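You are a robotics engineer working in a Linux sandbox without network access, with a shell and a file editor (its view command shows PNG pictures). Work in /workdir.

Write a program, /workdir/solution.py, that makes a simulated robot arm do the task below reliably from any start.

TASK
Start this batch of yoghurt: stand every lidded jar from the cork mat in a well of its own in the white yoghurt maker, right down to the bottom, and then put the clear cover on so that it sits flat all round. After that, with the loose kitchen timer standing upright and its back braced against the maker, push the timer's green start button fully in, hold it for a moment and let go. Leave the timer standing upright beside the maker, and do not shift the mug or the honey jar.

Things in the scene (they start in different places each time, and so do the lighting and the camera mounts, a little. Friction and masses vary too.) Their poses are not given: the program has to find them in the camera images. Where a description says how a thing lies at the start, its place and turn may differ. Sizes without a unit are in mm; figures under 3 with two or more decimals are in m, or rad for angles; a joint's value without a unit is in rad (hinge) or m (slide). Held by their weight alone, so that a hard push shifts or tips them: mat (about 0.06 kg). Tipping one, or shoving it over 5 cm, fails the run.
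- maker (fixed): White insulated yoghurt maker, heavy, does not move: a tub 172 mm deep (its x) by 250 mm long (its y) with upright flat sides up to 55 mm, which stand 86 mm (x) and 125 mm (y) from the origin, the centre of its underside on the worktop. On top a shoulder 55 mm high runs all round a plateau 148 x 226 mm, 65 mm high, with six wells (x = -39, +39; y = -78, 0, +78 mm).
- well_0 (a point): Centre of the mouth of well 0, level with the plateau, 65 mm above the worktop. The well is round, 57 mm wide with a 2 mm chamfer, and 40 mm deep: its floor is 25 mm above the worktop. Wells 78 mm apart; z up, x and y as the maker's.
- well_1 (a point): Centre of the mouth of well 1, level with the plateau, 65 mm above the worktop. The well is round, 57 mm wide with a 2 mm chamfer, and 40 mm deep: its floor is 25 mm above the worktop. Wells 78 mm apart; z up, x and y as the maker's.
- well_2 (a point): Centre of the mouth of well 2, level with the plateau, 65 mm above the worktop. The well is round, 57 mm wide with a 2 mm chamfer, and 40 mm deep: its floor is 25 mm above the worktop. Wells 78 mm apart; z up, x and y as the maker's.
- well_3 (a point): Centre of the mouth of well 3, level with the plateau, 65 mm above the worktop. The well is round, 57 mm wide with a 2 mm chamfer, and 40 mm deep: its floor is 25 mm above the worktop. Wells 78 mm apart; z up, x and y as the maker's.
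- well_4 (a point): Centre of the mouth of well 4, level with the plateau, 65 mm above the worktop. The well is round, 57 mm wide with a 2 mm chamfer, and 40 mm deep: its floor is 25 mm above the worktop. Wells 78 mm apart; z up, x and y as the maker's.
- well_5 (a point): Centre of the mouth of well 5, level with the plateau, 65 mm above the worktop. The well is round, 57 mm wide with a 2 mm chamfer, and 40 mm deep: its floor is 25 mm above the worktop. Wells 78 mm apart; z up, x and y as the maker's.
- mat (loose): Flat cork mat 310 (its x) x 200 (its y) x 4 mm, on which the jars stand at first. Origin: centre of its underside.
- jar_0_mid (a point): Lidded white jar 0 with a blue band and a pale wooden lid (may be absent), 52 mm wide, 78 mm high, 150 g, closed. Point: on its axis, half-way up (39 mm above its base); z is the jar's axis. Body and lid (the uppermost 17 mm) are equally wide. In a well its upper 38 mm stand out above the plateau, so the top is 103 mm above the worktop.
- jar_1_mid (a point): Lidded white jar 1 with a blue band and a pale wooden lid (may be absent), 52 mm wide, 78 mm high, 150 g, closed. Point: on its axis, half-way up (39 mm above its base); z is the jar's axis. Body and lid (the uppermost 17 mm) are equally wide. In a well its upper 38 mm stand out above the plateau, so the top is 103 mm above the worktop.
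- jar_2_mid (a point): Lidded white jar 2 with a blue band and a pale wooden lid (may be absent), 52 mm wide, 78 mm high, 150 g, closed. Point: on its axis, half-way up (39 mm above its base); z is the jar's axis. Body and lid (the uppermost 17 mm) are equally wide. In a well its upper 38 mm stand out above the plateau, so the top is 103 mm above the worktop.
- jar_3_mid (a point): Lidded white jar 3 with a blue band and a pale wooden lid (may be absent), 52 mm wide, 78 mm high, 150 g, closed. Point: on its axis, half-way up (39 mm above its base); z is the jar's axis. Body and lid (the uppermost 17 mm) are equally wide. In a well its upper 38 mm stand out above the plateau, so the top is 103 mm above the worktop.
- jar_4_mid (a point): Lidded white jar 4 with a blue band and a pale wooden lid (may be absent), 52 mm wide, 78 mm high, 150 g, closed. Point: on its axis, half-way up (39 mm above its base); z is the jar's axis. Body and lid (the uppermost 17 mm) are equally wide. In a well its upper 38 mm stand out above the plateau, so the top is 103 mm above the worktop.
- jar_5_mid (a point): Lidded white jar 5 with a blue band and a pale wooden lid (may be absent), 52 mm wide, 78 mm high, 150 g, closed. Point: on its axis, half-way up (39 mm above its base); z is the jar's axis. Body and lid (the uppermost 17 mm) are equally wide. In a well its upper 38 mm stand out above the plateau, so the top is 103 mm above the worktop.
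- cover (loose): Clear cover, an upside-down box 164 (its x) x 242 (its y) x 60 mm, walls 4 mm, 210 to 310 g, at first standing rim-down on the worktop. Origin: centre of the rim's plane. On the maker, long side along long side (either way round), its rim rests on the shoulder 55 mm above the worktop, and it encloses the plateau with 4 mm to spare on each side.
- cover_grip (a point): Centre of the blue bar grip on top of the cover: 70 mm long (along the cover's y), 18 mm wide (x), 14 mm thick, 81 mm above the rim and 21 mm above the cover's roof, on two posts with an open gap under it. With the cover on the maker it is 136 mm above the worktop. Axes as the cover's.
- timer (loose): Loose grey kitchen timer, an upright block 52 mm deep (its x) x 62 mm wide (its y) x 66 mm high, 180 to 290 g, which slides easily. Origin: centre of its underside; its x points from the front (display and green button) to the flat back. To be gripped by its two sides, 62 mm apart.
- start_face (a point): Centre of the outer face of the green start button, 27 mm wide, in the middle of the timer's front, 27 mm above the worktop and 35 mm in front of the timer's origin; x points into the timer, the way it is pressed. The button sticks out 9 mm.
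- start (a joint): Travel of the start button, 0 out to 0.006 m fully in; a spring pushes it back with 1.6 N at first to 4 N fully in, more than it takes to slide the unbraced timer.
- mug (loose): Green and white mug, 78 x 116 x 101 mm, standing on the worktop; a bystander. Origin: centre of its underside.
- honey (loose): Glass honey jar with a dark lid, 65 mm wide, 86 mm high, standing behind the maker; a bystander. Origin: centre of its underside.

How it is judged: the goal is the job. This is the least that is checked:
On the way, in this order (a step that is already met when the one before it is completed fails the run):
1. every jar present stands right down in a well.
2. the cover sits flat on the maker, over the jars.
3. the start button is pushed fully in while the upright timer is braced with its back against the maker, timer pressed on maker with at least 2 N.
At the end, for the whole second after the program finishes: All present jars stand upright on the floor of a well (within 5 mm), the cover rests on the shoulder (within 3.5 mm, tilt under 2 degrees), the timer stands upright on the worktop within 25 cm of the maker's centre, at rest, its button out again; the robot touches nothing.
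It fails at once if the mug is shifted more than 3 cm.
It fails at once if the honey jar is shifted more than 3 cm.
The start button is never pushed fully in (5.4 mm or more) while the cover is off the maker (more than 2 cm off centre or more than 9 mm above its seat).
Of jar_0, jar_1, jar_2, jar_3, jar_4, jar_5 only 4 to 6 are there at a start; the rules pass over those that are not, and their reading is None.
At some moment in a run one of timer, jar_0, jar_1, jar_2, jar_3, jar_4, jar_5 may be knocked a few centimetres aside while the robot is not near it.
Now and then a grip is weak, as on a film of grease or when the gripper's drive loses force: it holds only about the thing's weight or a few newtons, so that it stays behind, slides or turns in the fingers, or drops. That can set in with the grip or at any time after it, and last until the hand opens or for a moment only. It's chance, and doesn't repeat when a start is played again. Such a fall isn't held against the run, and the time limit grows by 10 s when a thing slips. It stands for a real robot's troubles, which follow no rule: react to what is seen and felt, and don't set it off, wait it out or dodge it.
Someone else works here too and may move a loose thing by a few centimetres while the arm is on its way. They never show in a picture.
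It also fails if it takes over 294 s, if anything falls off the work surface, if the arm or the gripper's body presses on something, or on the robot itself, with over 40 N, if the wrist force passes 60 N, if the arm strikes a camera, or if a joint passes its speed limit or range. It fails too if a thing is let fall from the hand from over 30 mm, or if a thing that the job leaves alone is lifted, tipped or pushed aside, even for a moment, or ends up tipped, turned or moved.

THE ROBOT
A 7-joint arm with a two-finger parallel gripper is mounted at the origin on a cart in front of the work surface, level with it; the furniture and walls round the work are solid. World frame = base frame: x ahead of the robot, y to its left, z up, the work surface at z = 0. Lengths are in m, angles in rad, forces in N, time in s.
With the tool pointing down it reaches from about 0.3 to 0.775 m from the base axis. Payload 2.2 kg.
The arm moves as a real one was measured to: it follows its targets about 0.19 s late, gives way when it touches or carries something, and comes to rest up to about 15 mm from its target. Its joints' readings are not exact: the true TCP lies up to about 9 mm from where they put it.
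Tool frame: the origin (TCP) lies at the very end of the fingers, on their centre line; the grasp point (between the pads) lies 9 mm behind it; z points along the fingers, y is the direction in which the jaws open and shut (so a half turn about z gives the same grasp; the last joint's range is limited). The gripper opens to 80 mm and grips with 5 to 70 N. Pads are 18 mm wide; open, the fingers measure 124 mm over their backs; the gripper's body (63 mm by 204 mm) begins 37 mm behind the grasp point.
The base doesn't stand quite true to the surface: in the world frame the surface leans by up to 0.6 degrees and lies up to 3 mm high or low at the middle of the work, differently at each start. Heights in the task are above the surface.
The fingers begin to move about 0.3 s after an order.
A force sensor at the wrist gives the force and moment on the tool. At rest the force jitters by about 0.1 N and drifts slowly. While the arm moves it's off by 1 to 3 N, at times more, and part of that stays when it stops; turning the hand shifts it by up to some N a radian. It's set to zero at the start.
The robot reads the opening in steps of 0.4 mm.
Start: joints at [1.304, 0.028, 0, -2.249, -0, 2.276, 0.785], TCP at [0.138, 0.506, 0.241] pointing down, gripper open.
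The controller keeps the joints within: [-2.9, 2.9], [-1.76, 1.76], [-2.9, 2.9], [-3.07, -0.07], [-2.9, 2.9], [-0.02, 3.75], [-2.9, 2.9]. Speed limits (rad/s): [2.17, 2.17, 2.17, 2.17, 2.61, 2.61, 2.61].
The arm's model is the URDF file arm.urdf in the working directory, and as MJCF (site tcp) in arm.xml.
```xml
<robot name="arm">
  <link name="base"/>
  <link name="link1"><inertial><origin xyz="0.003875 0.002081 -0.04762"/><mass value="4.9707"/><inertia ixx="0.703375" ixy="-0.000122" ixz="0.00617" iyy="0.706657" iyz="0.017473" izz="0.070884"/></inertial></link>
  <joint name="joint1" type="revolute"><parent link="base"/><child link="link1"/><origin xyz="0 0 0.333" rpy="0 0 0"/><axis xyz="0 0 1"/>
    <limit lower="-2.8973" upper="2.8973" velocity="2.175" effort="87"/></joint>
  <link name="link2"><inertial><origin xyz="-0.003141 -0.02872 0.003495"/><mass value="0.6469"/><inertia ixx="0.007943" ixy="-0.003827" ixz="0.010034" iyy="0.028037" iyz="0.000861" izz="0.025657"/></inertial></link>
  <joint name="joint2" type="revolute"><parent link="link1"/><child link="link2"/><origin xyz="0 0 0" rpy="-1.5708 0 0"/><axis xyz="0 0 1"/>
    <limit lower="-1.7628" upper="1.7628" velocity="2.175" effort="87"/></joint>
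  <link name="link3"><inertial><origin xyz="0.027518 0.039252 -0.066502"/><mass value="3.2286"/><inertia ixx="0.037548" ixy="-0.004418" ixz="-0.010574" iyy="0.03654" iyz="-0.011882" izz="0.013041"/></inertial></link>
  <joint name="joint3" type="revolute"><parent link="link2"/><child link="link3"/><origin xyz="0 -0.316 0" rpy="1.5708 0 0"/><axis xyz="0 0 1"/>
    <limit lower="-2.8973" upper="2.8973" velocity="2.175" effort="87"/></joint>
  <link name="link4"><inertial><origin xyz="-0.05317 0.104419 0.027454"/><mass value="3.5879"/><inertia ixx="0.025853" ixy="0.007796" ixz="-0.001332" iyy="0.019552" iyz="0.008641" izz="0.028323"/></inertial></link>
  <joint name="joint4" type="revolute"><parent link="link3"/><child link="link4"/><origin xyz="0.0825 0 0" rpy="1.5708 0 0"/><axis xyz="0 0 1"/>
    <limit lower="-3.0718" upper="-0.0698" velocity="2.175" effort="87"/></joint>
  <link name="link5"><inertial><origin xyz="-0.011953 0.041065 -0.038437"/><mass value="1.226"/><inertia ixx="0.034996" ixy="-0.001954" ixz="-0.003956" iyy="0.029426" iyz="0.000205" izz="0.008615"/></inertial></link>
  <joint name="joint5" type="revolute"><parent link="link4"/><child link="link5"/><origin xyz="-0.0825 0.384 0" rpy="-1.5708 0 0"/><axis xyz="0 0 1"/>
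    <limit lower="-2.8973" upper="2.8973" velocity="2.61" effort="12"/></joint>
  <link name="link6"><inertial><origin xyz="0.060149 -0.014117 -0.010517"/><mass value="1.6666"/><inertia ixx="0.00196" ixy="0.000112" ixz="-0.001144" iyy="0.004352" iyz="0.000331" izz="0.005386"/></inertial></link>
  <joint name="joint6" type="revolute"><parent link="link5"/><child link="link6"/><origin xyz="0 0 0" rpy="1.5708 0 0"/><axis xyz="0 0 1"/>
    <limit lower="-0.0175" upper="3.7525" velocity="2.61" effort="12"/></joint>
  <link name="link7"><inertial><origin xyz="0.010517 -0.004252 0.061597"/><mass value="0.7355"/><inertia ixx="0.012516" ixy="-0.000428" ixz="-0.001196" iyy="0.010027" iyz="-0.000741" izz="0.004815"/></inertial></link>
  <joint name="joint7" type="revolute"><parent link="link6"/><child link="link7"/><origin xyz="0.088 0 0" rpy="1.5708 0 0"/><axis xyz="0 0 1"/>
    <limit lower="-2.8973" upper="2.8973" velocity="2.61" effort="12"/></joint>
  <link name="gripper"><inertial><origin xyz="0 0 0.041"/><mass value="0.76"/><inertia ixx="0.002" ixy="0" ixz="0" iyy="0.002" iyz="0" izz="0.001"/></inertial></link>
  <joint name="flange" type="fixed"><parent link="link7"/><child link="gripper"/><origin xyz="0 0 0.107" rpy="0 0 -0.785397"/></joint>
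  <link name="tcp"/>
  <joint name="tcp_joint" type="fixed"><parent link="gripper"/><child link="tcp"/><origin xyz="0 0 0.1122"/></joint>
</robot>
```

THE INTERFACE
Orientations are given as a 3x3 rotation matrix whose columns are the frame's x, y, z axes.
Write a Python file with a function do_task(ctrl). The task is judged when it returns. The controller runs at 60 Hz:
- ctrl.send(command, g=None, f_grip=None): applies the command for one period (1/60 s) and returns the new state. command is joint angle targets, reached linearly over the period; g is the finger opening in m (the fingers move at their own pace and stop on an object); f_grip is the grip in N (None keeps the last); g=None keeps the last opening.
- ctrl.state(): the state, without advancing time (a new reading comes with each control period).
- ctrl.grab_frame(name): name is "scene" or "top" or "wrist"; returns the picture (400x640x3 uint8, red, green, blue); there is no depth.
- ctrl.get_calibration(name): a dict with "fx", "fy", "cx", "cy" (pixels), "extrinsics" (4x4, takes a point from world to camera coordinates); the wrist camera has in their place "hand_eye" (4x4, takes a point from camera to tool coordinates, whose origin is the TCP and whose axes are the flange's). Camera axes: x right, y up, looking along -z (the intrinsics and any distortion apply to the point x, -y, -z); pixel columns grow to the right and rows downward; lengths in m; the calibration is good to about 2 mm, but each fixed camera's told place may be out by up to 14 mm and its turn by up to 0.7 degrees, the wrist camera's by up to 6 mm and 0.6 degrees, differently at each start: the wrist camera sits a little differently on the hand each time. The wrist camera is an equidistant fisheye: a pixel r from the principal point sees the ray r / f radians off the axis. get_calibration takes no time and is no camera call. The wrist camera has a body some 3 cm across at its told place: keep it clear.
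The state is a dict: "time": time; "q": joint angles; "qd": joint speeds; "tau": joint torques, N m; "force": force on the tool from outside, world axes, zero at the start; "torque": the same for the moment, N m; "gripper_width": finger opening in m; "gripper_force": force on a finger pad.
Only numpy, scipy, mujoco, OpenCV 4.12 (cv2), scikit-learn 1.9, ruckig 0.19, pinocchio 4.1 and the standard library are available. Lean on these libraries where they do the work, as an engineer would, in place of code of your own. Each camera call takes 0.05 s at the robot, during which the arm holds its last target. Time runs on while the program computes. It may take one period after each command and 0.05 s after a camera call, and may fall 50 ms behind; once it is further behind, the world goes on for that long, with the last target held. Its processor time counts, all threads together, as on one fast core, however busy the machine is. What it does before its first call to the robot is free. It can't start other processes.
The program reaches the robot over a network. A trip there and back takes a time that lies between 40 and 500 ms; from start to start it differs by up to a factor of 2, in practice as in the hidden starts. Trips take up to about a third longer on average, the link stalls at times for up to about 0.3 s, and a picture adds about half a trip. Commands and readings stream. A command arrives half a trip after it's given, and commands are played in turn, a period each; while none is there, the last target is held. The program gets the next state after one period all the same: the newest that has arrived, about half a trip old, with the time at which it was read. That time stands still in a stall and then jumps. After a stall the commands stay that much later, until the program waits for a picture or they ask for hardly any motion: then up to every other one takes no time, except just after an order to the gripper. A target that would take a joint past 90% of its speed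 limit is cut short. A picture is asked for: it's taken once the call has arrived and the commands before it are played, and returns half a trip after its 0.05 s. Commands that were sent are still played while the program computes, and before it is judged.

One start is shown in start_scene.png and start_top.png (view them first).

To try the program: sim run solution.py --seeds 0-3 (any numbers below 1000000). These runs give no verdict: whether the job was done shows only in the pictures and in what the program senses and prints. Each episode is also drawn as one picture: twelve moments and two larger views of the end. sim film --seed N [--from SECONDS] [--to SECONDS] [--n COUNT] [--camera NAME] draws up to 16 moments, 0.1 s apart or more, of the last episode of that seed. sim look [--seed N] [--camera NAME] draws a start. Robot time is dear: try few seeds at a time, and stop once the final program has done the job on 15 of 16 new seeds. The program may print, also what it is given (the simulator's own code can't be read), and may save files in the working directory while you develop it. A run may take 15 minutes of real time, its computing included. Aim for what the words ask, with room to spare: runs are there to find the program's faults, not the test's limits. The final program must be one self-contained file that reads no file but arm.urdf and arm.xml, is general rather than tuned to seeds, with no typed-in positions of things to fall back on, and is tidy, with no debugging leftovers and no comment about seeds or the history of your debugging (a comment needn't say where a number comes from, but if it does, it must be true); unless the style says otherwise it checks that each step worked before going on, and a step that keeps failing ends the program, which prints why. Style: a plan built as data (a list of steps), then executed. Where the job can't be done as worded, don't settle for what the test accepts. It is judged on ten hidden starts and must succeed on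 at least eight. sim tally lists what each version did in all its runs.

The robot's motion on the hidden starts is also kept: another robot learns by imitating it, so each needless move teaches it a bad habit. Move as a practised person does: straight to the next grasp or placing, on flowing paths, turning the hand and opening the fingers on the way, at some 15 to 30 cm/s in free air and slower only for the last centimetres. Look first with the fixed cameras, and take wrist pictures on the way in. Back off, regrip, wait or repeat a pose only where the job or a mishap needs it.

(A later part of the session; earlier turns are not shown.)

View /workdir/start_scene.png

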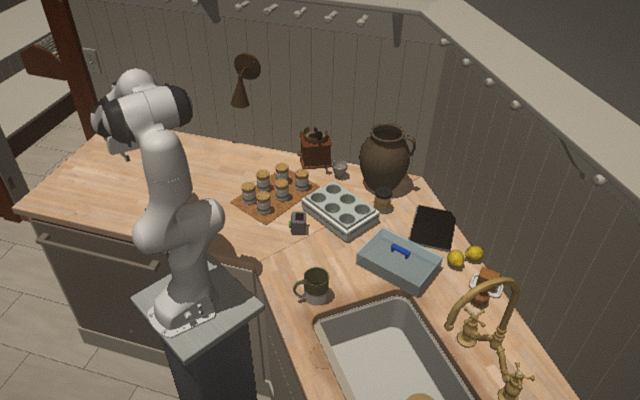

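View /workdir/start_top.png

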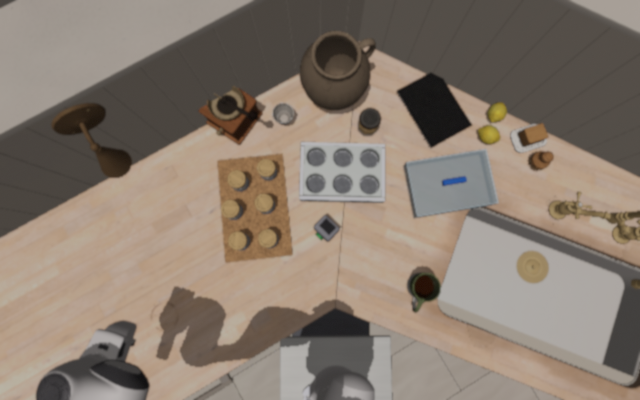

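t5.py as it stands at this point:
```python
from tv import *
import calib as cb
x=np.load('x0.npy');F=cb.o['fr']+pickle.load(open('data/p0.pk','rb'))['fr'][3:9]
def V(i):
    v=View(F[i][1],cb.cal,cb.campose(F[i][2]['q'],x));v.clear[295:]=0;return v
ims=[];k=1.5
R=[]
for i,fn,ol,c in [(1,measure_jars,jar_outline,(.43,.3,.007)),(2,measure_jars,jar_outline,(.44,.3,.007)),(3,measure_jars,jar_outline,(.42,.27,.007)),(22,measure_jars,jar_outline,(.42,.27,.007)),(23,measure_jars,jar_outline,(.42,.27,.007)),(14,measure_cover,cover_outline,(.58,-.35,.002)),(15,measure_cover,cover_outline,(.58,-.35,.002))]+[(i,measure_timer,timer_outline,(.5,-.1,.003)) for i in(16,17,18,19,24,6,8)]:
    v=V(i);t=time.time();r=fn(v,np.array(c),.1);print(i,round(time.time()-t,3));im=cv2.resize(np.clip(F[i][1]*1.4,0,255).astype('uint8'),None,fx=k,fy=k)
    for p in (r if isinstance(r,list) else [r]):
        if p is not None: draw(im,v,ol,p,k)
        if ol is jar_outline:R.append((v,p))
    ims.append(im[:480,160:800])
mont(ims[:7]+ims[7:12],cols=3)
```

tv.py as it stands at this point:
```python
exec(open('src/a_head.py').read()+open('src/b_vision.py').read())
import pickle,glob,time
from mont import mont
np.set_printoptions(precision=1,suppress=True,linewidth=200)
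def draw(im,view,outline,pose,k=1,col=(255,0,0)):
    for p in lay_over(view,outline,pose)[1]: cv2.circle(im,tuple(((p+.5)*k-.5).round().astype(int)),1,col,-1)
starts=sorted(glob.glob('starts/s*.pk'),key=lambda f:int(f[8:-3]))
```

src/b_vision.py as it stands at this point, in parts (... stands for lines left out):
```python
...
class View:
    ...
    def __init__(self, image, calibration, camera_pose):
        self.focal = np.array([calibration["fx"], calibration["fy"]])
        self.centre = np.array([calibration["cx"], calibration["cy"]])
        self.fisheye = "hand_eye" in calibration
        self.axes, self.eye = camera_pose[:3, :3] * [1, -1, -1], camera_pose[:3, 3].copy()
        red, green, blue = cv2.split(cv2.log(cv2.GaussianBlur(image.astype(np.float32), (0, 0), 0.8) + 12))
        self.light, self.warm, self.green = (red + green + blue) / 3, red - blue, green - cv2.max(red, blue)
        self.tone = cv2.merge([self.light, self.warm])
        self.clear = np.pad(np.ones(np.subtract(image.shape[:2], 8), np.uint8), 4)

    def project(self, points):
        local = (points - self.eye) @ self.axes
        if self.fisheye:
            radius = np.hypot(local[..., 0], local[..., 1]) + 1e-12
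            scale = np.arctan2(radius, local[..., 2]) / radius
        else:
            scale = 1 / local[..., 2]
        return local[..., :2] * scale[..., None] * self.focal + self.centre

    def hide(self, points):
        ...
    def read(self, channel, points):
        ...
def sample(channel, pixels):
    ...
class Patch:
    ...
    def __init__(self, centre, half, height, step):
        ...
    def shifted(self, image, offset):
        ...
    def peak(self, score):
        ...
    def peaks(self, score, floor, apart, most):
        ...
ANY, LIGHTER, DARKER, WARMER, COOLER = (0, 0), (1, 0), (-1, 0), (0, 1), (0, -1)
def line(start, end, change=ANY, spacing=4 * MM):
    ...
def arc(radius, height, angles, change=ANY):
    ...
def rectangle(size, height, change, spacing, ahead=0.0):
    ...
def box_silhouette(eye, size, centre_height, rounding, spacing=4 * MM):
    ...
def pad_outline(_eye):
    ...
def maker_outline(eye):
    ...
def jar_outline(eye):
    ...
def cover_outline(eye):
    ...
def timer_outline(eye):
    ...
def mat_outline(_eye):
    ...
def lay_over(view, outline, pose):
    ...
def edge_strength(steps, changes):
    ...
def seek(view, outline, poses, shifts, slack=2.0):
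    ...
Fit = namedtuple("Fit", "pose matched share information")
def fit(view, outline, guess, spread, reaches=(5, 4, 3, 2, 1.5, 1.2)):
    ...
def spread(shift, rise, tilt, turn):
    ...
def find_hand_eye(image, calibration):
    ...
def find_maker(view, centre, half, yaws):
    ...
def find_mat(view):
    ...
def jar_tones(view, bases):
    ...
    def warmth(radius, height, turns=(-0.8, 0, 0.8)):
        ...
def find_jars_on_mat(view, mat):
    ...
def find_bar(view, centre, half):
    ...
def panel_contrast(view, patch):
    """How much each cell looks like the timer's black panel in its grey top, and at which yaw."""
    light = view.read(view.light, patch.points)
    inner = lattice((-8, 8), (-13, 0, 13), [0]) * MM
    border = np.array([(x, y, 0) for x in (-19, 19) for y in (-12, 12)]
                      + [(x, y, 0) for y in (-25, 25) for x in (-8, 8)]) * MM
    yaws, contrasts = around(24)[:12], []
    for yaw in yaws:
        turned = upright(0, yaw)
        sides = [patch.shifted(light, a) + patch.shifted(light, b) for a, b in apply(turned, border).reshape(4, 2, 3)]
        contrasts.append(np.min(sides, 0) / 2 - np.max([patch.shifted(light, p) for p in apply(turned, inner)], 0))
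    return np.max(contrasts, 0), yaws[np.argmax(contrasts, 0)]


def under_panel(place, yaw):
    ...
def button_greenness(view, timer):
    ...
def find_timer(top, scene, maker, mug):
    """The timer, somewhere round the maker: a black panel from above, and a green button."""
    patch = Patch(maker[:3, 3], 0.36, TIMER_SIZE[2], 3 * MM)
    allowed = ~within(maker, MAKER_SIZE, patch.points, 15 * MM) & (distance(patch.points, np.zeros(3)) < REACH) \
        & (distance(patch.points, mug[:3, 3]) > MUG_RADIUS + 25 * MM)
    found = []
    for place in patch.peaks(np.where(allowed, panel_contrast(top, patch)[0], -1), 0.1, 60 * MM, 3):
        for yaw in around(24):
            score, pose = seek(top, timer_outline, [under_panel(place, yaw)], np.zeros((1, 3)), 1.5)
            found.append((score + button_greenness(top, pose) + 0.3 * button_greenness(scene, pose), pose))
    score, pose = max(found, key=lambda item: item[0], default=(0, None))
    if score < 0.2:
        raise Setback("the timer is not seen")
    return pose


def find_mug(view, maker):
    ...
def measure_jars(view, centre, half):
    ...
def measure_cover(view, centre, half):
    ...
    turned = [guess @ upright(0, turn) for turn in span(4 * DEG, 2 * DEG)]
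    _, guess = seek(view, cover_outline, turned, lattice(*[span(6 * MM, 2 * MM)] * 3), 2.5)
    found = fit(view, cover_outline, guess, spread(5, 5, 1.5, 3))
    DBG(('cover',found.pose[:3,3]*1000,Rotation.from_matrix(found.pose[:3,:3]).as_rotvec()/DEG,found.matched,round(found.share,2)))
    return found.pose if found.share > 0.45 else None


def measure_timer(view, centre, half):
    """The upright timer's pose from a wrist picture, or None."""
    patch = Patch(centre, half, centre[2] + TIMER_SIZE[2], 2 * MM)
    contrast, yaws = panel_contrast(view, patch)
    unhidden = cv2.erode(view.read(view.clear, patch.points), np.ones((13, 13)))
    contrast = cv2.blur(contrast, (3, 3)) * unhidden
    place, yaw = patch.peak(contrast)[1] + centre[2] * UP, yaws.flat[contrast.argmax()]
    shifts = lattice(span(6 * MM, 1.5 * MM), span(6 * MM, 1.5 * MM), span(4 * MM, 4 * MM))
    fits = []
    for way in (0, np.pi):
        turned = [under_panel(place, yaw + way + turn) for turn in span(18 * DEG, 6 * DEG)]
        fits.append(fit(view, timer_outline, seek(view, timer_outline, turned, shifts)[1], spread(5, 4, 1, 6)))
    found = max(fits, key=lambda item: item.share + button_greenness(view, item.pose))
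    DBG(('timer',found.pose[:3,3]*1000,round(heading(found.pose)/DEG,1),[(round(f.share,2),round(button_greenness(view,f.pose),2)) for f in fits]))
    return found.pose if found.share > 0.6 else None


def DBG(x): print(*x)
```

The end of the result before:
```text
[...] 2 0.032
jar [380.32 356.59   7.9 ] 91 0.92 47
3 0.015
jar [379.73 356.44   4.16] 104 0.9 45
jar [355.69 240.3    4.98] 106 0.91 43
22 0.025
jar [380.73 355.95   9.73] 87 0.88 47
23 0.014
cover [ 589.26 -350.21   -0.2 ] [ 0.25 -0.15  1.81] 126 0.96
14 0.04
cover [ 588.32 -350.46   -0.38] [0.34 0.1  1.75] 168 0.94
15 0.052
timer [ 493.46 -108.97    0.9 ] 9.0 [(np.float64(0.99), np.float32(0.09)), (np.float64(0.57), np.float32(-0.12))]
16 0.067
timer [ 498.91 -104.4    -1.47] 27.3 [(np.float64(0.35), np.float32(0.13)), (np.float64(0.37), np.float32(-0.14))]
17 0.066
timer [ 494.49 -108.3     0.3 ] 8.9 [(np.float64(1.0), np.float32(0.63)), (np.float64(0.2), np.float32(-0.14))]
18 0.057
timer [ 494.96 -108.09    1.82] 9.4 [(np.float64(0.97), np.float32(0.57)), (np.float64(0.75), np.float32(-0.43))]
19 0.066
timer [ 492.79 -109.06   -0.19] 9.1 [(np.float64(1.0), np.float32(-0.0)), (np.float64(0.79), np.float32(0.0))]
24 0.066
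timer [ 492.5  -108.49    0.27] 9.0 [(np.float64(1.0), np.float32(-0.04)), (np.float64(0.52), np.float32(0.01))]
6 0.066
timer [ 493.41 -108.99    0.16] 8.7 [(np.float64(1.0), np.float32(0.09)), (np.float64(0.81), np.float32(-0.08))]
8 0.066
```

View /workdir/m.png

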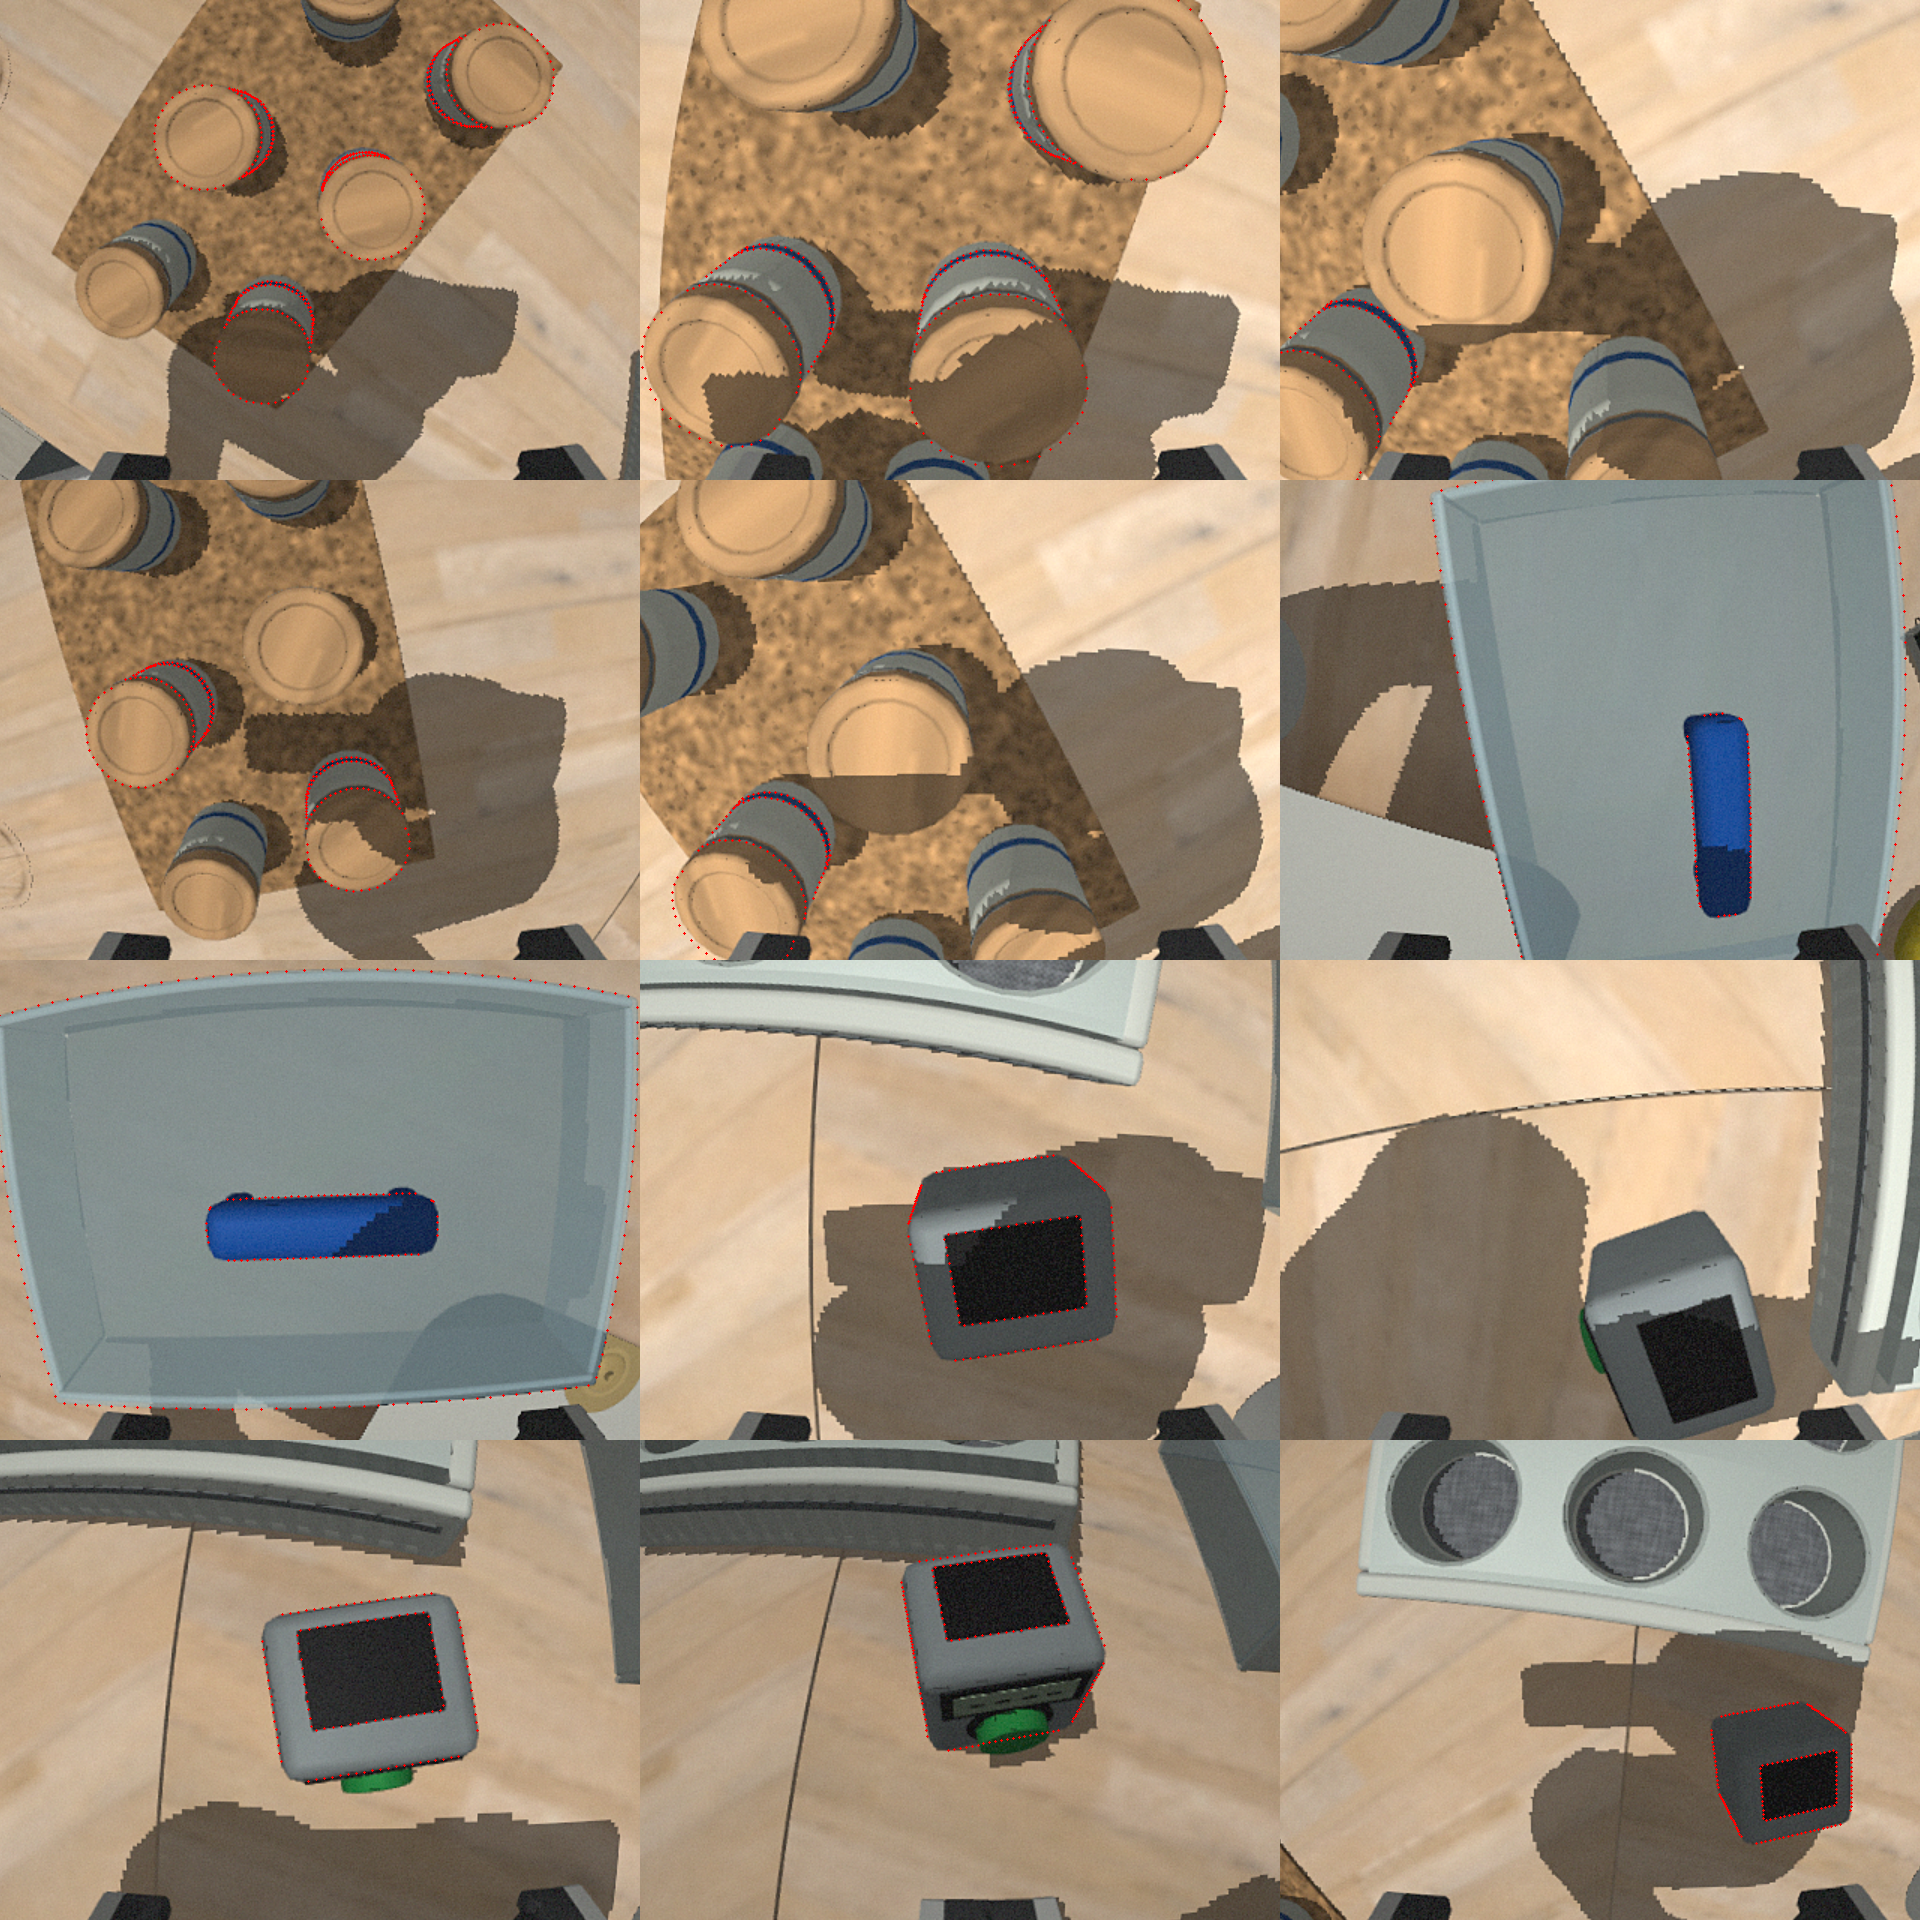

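```bash
cd /workdir; cat > src/c_arm.py <<'E'
# ---------------------------------------------------------------- the arm

RATE = 60
FREE_SPEED, TURN_SPEED, TILT_SPEED, JOINT_SPEED = 0.27, 1.3, 0.5, 1.9
FULLY_OPEN = 80 * MM

# The servo, as identified from recorded joint torques: joint and Cartesian springs and dampers,
# dry friction in the joints, and a weight at the hand that it does not compensate.
JOINT_SPRING, HAND_SPRING = np.diag([40, 30, 50, 25, 35, 25, 10.0]), np.diag([400] * 3 + [15.0] * 3)
JOINT_DAMPER, HAND_DAMPER = np.diag([4, 6, 5, 5, 3, 2, 1.0]), np.diag([37] * 3 + [2.0] * 3)
FRICTION = np.array([0.55, 1.0, 0.55, 0.7, 0.82, 0.68, 0.31])
UNCOMPENSATED_WEIGHT = 2.4


def stance(place, yaw, pitch=0.0):
    """A pose of the hand: TCP, yaw, pitch (the fingers lean towards the camera's side) and roll."""
    return np.array([*place, yaw, pitch, 0.0])


def stance_frame(pose):
    return frame(pose[:3], Rotation.from_euler("ZYX", [pose[3], -pose[4], np.pi + pose[5]]).as_matrix())


def raised(pose, height):
    return pose + [0, 0, height, 0, 0, 0]


class Arm:
    """Smooth, force-guarded Cartesian moves, with the servo's lag and friction fed forward."""

    def __init__(self, ctrl, model):
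        self.ctrl, self.model, self.data = ctrl, model, mujoco.MjData(model)
        self.state = ctrl.state()
        self.offsets = np.zeros(7)  # true joint angles less their readings
        self.load = 0.0  # weight of the thing in the hand
        self.goal, self.rate = np.array(self.state["q"]), np.zeros(7)
        self.rubbing, self.trim = np.zeros(7), np.zeros(7)
        self.trail = deque([self.goal] * 24, 24)
        self.forces = deque([self.state["force"]], 4)

    def tool(self, q=None):
        """The tool frame at the joint readings q, by default the latest."""
        self.data.qpos[:] = (self.state["q"] if q is None else q) + self.offsets
        mujoco.mj_kinematics(self.model, self.data)
        mujoco.mj_comPos(self.model, self.data)
        return frame(self.data.site_xpos[0], self.data.site_xmat[0].reshape(3, 3))

    def jacobian(self, point):
        """Of a world point fixed to the hand, at the joint angles last given to tool()."""
        jacobian = np.zeros((6, 7))
        mujoco.mj_jac(self.model, self.data, jacobian[:3], jacobian[3:], np.array(point), self.model.nbody - 1)
        return jacobian

    def pose(self, q=None):
        """The hand's stance at the joint readings q, by default where it is meant to be."""
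        q = self.goal if q is None else q
        tool = self.tool(q)
        yaw, pitch, roll = Rotation.from_matrix(tool[:3, :3]).as_euler("ZYX")
        nominal = q[0] + q[2] - q[6] + np.pi / 4
        return np.array([*tool[:3, 3], nominal + wrap(yaw - nominal), -pitch, wrap(roll - np.pi)])

    @property
    def force(self):
        return np.mean(self.forces, 0)

    @property
    def width(self):
        return self.state["gripper_width"]

    def solve(self, q, pose, rounds=2):
        """Joint angles near q for a stance; on the way the elbow and the forearm untwist."""
        target, ease = stance_frame(pose), np.array([1, 1, 0.15, 1, 0.3, 1, 1])
        low, high = (self.model.jnt_range + [0.05, -0.05]).T
        for _ in range(rounds):
            tool = self.tool(q)
            error, jacobian = twist_between(tool, target), self.jacobian(tool[:3, 3])
            inverse = (jacobian * ease).T @ np.linalg.inv((jacobian * ease) @ jacobian.T + 1e-6 * np.eye(6))
            untwist = -q * [0, 0, 1, 0, 1, 0, 0] * min(0.5, 10 * np.linalg.norm(error[:3]))
            q = np.clip(q + untwist + inverse @ (error - jacobian @ untwist), low, high)
        return q

    def can_reach(self, poses):
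        """Whether the hand can go through the stances in turn with room in every joint."""
        q, start = self.goal, self.pose()
        for end in poses:
            for pose in np.linspace(start, end, 9)[1:]:
                q = self.solve(q, pose, 3)
            room = np.abs(self.model.jnt_range - q[:, None]).min()
            if room < 0.07 or np.linalg.norm(twist_between(self.tool(q), stance_frame(end))) > 0.003:
                return False
            start = end
        return True

    def tick(self, goal, fingers=(None, None), steer=False):
        """One control period towards the goal; fingers is an order (opening, force) to the gripper."""
        step = goal - self.goal
        rate, correction = step * RATE, self.correction() if steer else 0
        self.trim = np.clip(self.trim + correction, -0.02, 0.02)
        self.rubbing += (np.sign(step + correction) - self.rubbing) * -np.expm1(-np.abs(step + correction) / 0.0012)
        self.tool(goal)
        jacobian, torque = self.jacobian(self.data.xpos[-1]), np.zeros(7)
        mujoco.mj_crb(self.model, self.data)
        mujoco.mj_mulM(self.model, self.data, torque, np.clip((rate - self.rate) * RATE, -6, 6))
        torque += (JOINT_DAMPER + jacobian.T @ HAND_DAMPER @ jacobian) @ rate + FRICTION * self.rubbing
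        torque += jacobian[2] * (UNCOMPENSATED_WEIGHT + self.load)
        command = goal + self.trim + np.linalg.solve(JOINT_SPRING + jacobian.T @ HAND_SPRING @ jacobian, torque)
        self.goal, self.rate = goal, rate
        self.trail.append(goal)
        before, self.state = self.state["time"], self.ctrl.send(command, *fingers)
        self.fresh = self.state["time"] > before
        self.forces.append(self.state["force"])

    def correction(self):
        """Integral action on the distance from the path lately asked for, which the link's delay does not affect."""
        trail = np.array(self.trail)[:-5]
        along, errors = np.diff(trail, axis=0), trail[:-1] - self.state["q"]
        share = np.clip(-(errors * along).sum(1) / ((along ** 2).sum(1) + 1e-14), 0, 1)
        errors = errors + share[:, None] * along
        error = errors[(errors ** 2).sum(1).argmin()]
        gain = 2.5 / RATE / (1 + (np.linalg.norm(along, axis=1).max() * RATE / 0.4) ** 2)
        return gain * np.clip(error, -0.01, 0.01)

    def move(self, legs, guard=None, fingers=(None, None), when=0.0, blend=0.4):
        """Flow through legs of (stance, speed); True if the guard stopped it.

        The order to the fingers is given `when` seconds after the start or, if negative, before the end.
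        """
        poses, times = [self.pose()], [0.0]
        for pose, speed in legs:
            change = pose - poses[-1]
            times.append(times[-1] + max(np.linalg.norm(change[:3]) / speed, abs(change[3]) / TURN_SPEED,
                                         np.linalg.norm(change[4:]) / TILT_SPEED, 1e-3))
            poses.append(pose)
        window = np.hanning(int(blend * RATE) + 2)[1:-1]
        clock = np.arange(-len(window) + 1, times[-1] * RATE + len(window)) / RATE
        path = np.stack([np.convolve(np.interp(clock, times, values), window / window.sum(), "valid")
                         for values in np.transpose(poses)], 1)
        order_at = np.clip(int(when * RATE) + (len(path) if when < 0 else 0), 0, len(path) - 1)
        unloaded, self.fresh = self.force, True
        for index, pose in enumerate(path):
            goal = self.solve(self.goal, pose)
            parts = int(np.abs(goal - self.goal).max() * RATE / JOINT_SPEED) + 1
            for part in np.linspace(self.goal, goal, parts + 1)[1:]:
                free = self.fresh and np.linalg.norm(self.force - unloaded) < 3
                self.tick(part, fingers if index == order_at else (None, None), steer=free)
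                if guard and guard():
                    self.rate = np.zeros(7)
                    return True
        return False

    def hold(self, seconds, until=None, fingers=(None, None)):
        """Keep still for a time, or until the condition is met (then True)."""
        for index in range(int(seconds * RATE)):
            self.tick(self.goal, (None, None) if index else fingers)
            if until and until():
                return True
        return False

    def ease_off(self, fingers=(None, None)):
        """Stop pressing: let the goal come back to where the hand is."""
        self.trim = self.trim / 2
        for left in range(12, 0, -1):
            self.rubbing *= 0.75
            self.goal = self.goal + (self.state["q"] - self.goal) / left
            self.tick(self.goal, fingers if left == 12 else (None, None))

    def bump(self, limit):
        """A guard against any force beyond the present one."""
        unloaded = self.force
        return lambda: np.linalg.norm(self.force - unloaded) > limit

    def touch(self, legs, direction, limit, blend=0.25):
        """Move until something pushes back against the direction with the limit; False if nothing does."""
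        unloaded = self.force

        def pushed_back():
            return (unloaded - self.force) @ direction > limit or np.linalg.norm(self.force - unloaded) > limit + 10

        return self.move(legs, pushed_back, blend=blend) or self.hold(0.3, pushed_back)

    def picture(self, camera):
        image = self.ctrl.grab_frame(camera)
        self.state = self.ctrl.state()
        return image


E
cat > armsim.py <<'E'
exec(open('src/a_head.py').read()+open('src/c_arm.py').read())
np.set_printoptions(precision=1,suppress=True,linewidth=200)
class Fake:
    def __init__(s,fs=1,w=2.4,bias=0):
        s.m=mujoco.MjModel.from_xml_path('arm.xml');s.m.opt.timestep=1/960;s.m.opt.gravity[:]=0;s.m.dof_frictionloss[:]=FRICTION*fs;s.m.opt.noslip_iterations=5
        s.d=mujoco.MjData(s.m);s.d.qpos[:]=[1.304,0.028,0,-2.249,0,2.276,0.785];s.c=deque([s.d.qpos.copy()]*7);s.w=w;s.bias=bias;s.out=deque([s.rd()]*3,3);s.log=[]
    def rd(s):return dict(q=s.d.qpos.copy(),time=s.d.time,force=np.zeros(3),gripper_width=.08)
    def state(s):return s.out[0]
    def send(s,c,g=None,f=None):
        s.c.append(c);a=s.c.popleft();J=np.zeros((6,7))
        for i in range(16):
            mujoco.mj_forward(s.m,s.d);mujoco.mj_jac(s.m,s.d,J[:3],J[3:],s.d.xpos[-1],s.m.nbody-1);t=a+(s.c[0]-a)*i/16
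            s.d.qfrc_applied[:]=(JOINT_SPRING+J.T@HAND_SPRING@J)@(t-s.d.qpos)-(JOINT_DAMPER+J.T@HAND_DAMPER@J)@s.d.qvel-J[2]*s.w+s.bias+s.d.qfrc_bias;mujoco.mj_step(s.m,s.d)
        s.out.append(s.rd());s.log.append((c,s.d.qpos.copy(),s.d.qvel.copy()));return s.state()
if __name__=='__main__':
  for fs,w,b in((1,2.4,0),(1.25,3,np.array([.2,0,0,0,0,0,0])),(.8,1.8,0)):
    f=Fake(fs,w,b);a=Arm(f,mujoco.MjModel.from_xml_path('arm.xml'));E=[]
    for P in([.45,.3,.12,.7],[.6,-.1,.136,.8],[.38,.25,.12,.3],[.7,0,.136,2.6],[.55,.3,.12,1.2],[.55,-.35,.13,1.5]):
        p=stance(P[:3],P[3]);a.move([(raised(a.pose(),.06),.2),(p,FREE_SPEED)]);a.hold(.3);e0=(a.pose(a.state['q'])-p)[:4]*1000
        p=p+[.002,-.002,0,0,0,0];n=len(f.log)
        a.move([(p,.05),(raised(p,-.06),.06)],blend=.3);a.hold(.2)
        tr=np.array([a.pose(l[1])-p for l in f.log[n:]]);i=np.argmax(tr[:,2]<-.02);print(fs,e0,'rim',tr[i,:4]*1000,'end',(tr[-1,:4]-[0,0,-.06,0])*1000,a.goal*57)
    for p in(stance([.5,-.1,.1],1.7,.35),stance([.5,-.1,.04],1.7,.35),stance([.5,0,.04],-.15,.35),stance([.35,.0,.05],.2,.35),stance([.45,.1,.04],-1.5,.35)):
        ok=a.can_reach([p]);n=len(f.log);a.move([(p,FREE_SPEED)]);a.hold(.3);print(ok,(a.pose(a.state['q'])-p)*1000,a.goal*57,np.abs([l[2] for l in f.log[n:]]).max(0))
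E
python armsim.py
```

```text
1 [ 0.7  0.4 -0.9  0.7] rim [  0.2  -0.  -20.7  -0.5] end [ 0.2  0.2  0.3 -0.3] [  33.9   24.7   -0.7 -127.9    0.6  152.5   37.7]
1 [ 0.6  0.4 -0.3  1.8] rim [  0.2  -0.2 -21.   -1.1] end [ 0.2  0.1  0.1 -0.5] [  -9.2   30.9   -0.4 -113.1    0.3  144.   -10.6]
1 [-1.1  0.6  0.5  0. ] rim [  0.6  -0.9 -20.7  -1.7] end [ 0.1  0.1 -0.8  0.5] [  32.1   15.5    0.6 -144.7   -0.5  160.1   60.9]
1 [ 0.6  0.1 -0.3  4. ] rim [  0.1  -1.1 -20.9  -0.1] end [ 0.2  0.4  0.3 -2.1] [  -0.7   44.1    0.6  -89.    -0.6  133.1 -103.3]
1 [-0.8 -0.9  0.1 -4.8] rim [  0.4   0.3 -20.3   2.4] end [ 0.1  0.1 -0.5 -0.2] [  28.6   34.9   -0.4 -108.8    0.4  143.8    4.3]
1 [ 0.7  0.2 -0.4  1.5] rim [  0.2   0.3 -21.    0.4] end [-0.  -0.7  0.1 -0.7] [ -32.1   37.5   -0.2 -102.2    0.2  139.7  -73.2]
True [-0.2  0.8  0.3 -0.4 -0.2  1.1] [ -23.4   18.9    7.6 -128.    23.4  136.   -86.8] [0.3 0.4 0.2 0.6 0.5 0.1 0.3]
True [ 1.2 -0.6 -1.5  0.5 -1.  -0.7] [ -23.2   27.     7.8 -126.7   25.1  142.6  -89.8] [0.  0.6 0.  0.1 0.1 0.5 0.2]
True [-0.3  3.5  0.7 -2.6  1.4 -0.1] [   1.7   27.3   10.9 -137.5   68.7  191.3   -6.4] [1.6 0.2 1.3 0.4 0.8 0.9 1.9]
False [-0.8 -0.2  0.3  4.8  0.3 -0.1] [ -20.1   15.2   15.2 -171.6   -4.4  205.4   31.5] [1.1 0.3 0.9 0.8 1.7 0.4 1.1]
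True [-0.   0.1 -0.8 -1.2  0.6 -2.1] [  77.8   38.2  -52.5 -138.5   26.1  152.   135.4] [1.8 0.5 1.6 0.5 1.9 0.8 2.1]
1.25 [-1.1  0.9  0.2  3.1] rim [ -0.5  -0.1 -20.4  -0. ] end [ 0.2  0.2  0.8 -0.4] [  33.9   24.7   -0.7 -127.9    0.6  152.5   37.7]
1.25 [ 0.   0.1 -0.1  0.2] rim [ -1.3   0.1 -20.4   0.7] end [ 0.6 -0.1  2.7  1.5] [  -9.2   30.9   -0.4 -113.1    0.3  144.   -10.6]
1.25 [0.5 0.8 0.2 1.4] rim [ -0.2  -0.6 -21.   -3.9] end [-0.   0.   1.3 -0.1] [  32.1   15.5    0.6 -144.7   -0.5  160.1   60.9]
1.25 [ 0.5 -0.4 -0.5  2.7] rim [ -1.5  -0.3 -20.2  -0.2] end [0.5 0.2 3.2 0.3] [  -0.7   44.1    0.6  -89.    -0.6  133.1 -103.3]
1.25 [ 0.9 -0.3  0.8 -0.6] rim [ -0.1   0.1 -20.7  -0.9] end [-0.4 -0.1  1.2 -0.1] [  28.6   34.9   -0.4 -108.8    0.4  143.8    4.3]
1.25 [ 0.5  0.8 -0.1  0.5] rim [ -1.4   0.8 -20.3  -1. ] end [ 0.4 -0.2  3.   1.1] [ -32.1   37.5   -0.2 -102.2    0.2  139.7  -73.2]
True [ 2.2 -1.8 -0.6  0.5 -7.3 -1.5] [ -23.4   18.9    7.6 -128.    23.4  136.   -86.8] [0.3 0.4 0.2 0.6 0.5 0.1 0.3]
True [-0.9 -1.   0.7  0.   1.   2.3] [ -23.2   27.     7.8 -126.7   25.1  142.6  -89.8] [0.  0.6 0.  0.1 0.1 0.5 0.2]
True [-1.   3.4 -0.5  4.4  1.1 -6.7] [   1.7   27.3   10.9 -137.5   68.7  191.3   -6.4] [1.6 0.2 1.3 0.3 0.8 0.9 1.9]
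False [ 0.5 -0.3 -0.9  6.  -3.4 -2.2] [ -20.1   15.2   15.2 -171.6   -4.4  205.4   31.5] [1.1 0.3 0.9 0.8 1.7 0.4 1. ]
True [-1.5 -0.2 -0.  -1.4 -4.1  0.7] [  77.8   38.2  -52.5 -138.5   26.1  152.   135.4] [1.8 0.5 1.6 0.5 1.9 0.8 2.1]
0.8 [ 1.9  0.4 -1.6 -0.8] rim [ -0.1  -1.4 -20.9   0.9] end [ 0.3  0.5 -0.3 -1.1] [  33.9   24.7   -0.7 -127.9    0.6  152.5   37.7]
0.8 [ 1.1  0.  -0.1  1. ] rim [  1.1  -0.9 -20.6   3.6] end [-0.1  0.4 -2.3 -3.3] [  -9.2   30.9   -0.4 -113.1    0.3  144.   -10.6]
0.8 [-2.9  0.5 -0.3 -2.6] rim [  2.5  -0.5 -20.8   0.4] end [ 0.2  0.4 -1.   1.4] [  32.1   15.5    0.6 -144.7   -0.5  160.1   60.9]
0.8 [ 0.6 -0.5  0.6  7.6] rim [  1.1   0.5 -20.5  -5.3] end [-0.1 -1.3 -2.5  3.3] [  -0.7   44.1    0.6  -89.    -0.6  133.1 -103.3]
0.8 [ -1.5   0.1  -0.4 -10.1] rim [  1.1  -0.1 -20.3   7.4] end [-0.2  1.  -0.6  0.4] [  28.6   34.9   -0.4 -108.8    0.4  143.8    4.3]
0.8 [-0.  -2.1 -0.4  3.6] rim [  1.3  -0.4 -20.6  -3.7] end [-0.2 -0.3 -2.4  1.7] [ -32.1   37.5   -0.2 -102.2    0.2  139.7  -73.2]
True [-2.2  3.   1.2  1.3  4.7  2.8] [ -23.4   18.9    7.6 -128.    23.4  136.   -86.8] [0.3 0.5 0.2 0.7 0.5 0.1 0.3]
True [ 2.5 -0.9 -3.5 -0.1 -1.2 -3.3] [ -23.2   27.     7.8 -126.7   25.1  142.6  -89.8] [0.  0.6 0.  0.1 0.1 0.5 0.2]
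True [-0.1  4.1  1.3 -7.5  0.4  5.3] [   1.7   27.3   10.9 -137.5   68.7  191.3   -6.4] [1.6 0.2 1.4 0.4 0.8 0.9 2. ]
False [-1.9  0.6  1.   3.8  3.2  2.2] [ -20.1   15.2   15.2 -171.6   -4.4  205.4   31.5] [1.1 0.3 1.  0.8 1.7 0.5 1.1]
True [ 1.1 -0.  -1.5  1.3  6.6 -5.2] [  77.8   38.2  -52.5 -138.5   26.1  152.   135.4] [1.8 0.5 1.6 0.5 1.9 0.8 2.2]
```

```bash
cd /workdir; sed -i 's|min(0.5, 10 \* np.linalg.norm(error\[:3\]))|min(0.5, np.linalg.norm(error * ([30] * 3 + [5] * 3)))|; s|np.array(\[1, 1, 0.15, 1, 0.3, 1, 1\])|np.array([1, 1, 0.25, 1, 0.15, 1, 1])|' src/c_arm.py; python armsim.py | head -11
python - <<'E'
s=open('src/b_vision.py').read()
a=s.index("def measure_timer");b=s.index("def DBG")
s=s[:a]+'''def measure_timer(view, centre, half):
    """The upright timer's pose from a wrist picture, or None."""
    patch = Patch(centre, half, centre[2] + TIMER_SIZE[2], 2 * MM)
    unhidden = cv2.erode(view.read(view.clear, patch.points), np.ones((11, 11)))
    place = patch.peak(cv2.blur(panel_contrast(view, patch), (3, 3)) * unhidden)[1] + centre[2] * UP
    panel = rectangle(PANEL_SIZE, TIMER_SIZE[2], DARKER, 2.5 * MM)
    shifts = lattice(span(8 * MM, 2 * MM), span(8 * MM, 2 * MM), span(6 * MM, 6 * MM))
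    _, guess = seek(view, lambda _eye: panel, [upright(place, yaw) for yaw in around(60)[:30]], shifts, 3)
    guess = fit(view, lambda _eye: panel, guess, spread(5, 4, 0.1, 6), (3, 2)).pose
    fits = [fit(view, timer_outline, under_panel(guess[:3, 3], heading(guess) + way), spread(5, 4, 1, 6), (3, 2, 1.2))
            for way in (0, np.pi)]
    found = max(fits, key=lambda item: item.share + button_greenness(view, item.pose))
    DBG(('timer',found.pose[:3,3]*1000,round(heading(found.pose)/DEG,1),[(round(float(f.share),2),round(float(button_greenness(view,f.pose)),2)) for f in fits]))
    return found.pose if found.share > 0.6 else None


'''+s[b:]
s=s.replace("in its grey top, and at which yaw.","in its grey top.").replace("    yaws, contrasts = around(24)[:12], []\n    for yaw in yaws:","    contrasts = []\n    for yaw in around(16)[:8]:").replace("    return np.max(contrasts, 0), yaws[np.argmax(contrasts, 0)]","    return np.max(contrasts, 0)").replace("panel_contrast(top, patch)[0]","panel_contrast(top, patch)")
s=s.replace('''        self.axes, self.eye = camera_pose[:3, :3] * [1, -1, -1], camera_pose[:3, 3].copy()
''','''        self.aim(camera_pose)
''').replace('''    def project(self, points):''','''    def aim(self, camera_pose):
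        self.axes, self.eye = camera_pose[:3, :3] * [1, -1, -1], camera_pose[:3, 3].copy()

    def project(self, points):''')
open('src/b_vision.py','w').write(s)
E
python t5.py | grep -A1 timer
```

```text
1 [ 0.5  0.7 -0.8  0.8] rim [  0.4  -0.4 -20.7  -1.7] end [0.2 0.1 0.3 0.7] [  33.3   24.6   -0.1 -127.9    0.1  152.5   38. ]
1 [ 0.6  0.5 -0.3  1.3] rim [  0.2  -0.  -21.   -1.2] end [ 0.2 -0.2  0.1  0.4] [  -9.5   30.9   -0.  -113.1    0.   144.   -10.4]
1 [-1.1  0.6  0.5 -0.2] rim [  0.8  -1.2 -20.7   0. ] end [ 0.2  0.1 -0.8  0.8] [  32.7   15.5    0.1 -144.7   -0.1  160.1   60.6]
1 [ 0.5  0.5 -0.3  1.9] rim [  0.1  -0.8 -20.8  -2.3] end [ 0.2  0.5  0.4 -0.1] [  -0.2   44.1    0.1  -89.    -0.1  133.1 -103.6]
1 [-0.9 -0.6  0.2 -4.2] rim [  0.7  -0.2 -20.3   2.1] end [ 0.1  0.2 -0.4 -0.8] [  28.3   34.9   -0.  -108.8    0.   143.8    4.6]
1 [ 0.8  0.3 -0.4  1.4] rim [  0.2   0.2 -21.   -0.2] end [ 0.1 -0.5  0.1  1. ] [ -32.3   37.5   -0.  -102.2    0.   139.7  -73.1]
True [-0.2  0.5  0.2 -1.3 -0.5  1.5] [ -33.5   19.6   17.6 -128.3   18.6  137.2  -83.5] [0.1 0.4 0.4 0.6 0.4 0.1 0.2]
True [ 1.1 -0.9 -1.4 -0.3  0.2 -1.6] [ -34.5   28.2   18.6 -127.2   16.5  144.4  -83.9] [0.2 0.6 0.1 0.1 0.2 0.5 0.1]
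True [ -1.4   2.5   0.8 -13.4  -1.2   2.7] [  10.    25.    -7.7 -146.3    4.3  190.7   52.6] [2.1 0.2 1.6 0.4 0.6 0.9 1.9]
False [-0.2  0.8  0.6 11.2  2.  -0.9] [ -14.5   14.9    8.7 -171.5   -8.5  205.5   35.2] [0.8 0.4 0.6 0.9 0.5 0.5 0.6]
True [ 1.4  0.3  0.  -0.8  0.9  0.5] [  58.2   27.   -38.1 -139.5   -6.2  154.7  158.5] [1.9 0.2 1.  0.7 1.2 0.9 1.9]
timer [ 493.46 -108.97    0.91] 8.9 [(0.99, 0.09), (0.5, -0.11)]
16 0.039
timer [ 494.   -109.5     0.11] 9.0 [(0.99, 0.26), (0.43, -0.14)]
17 0.04
timer [ 494.54 -108.32    0.26] 8.9 [(1.0, 0.63), (0.64, -0.14)]
18 0.038
timer [ 494.94 -108.09    1.85] 9.4 [(0.96, 0.57), (0.72, -0.43)]
19 0.04
timer [ 492.8  -109.05   -0.16] 9.1 [(1.0, -0.0), (0.51, -0.07)]
24 0.039
timer [ 492.52 -108.5     0.29] 9.0 [(1.0, -0.04), (0.62, -0.04)]
6 0.037
timer [ 493.4  -109.      0.12] 8.7 [(1.0, 0.09), (0.51, -0.11)]
8 0.038
```

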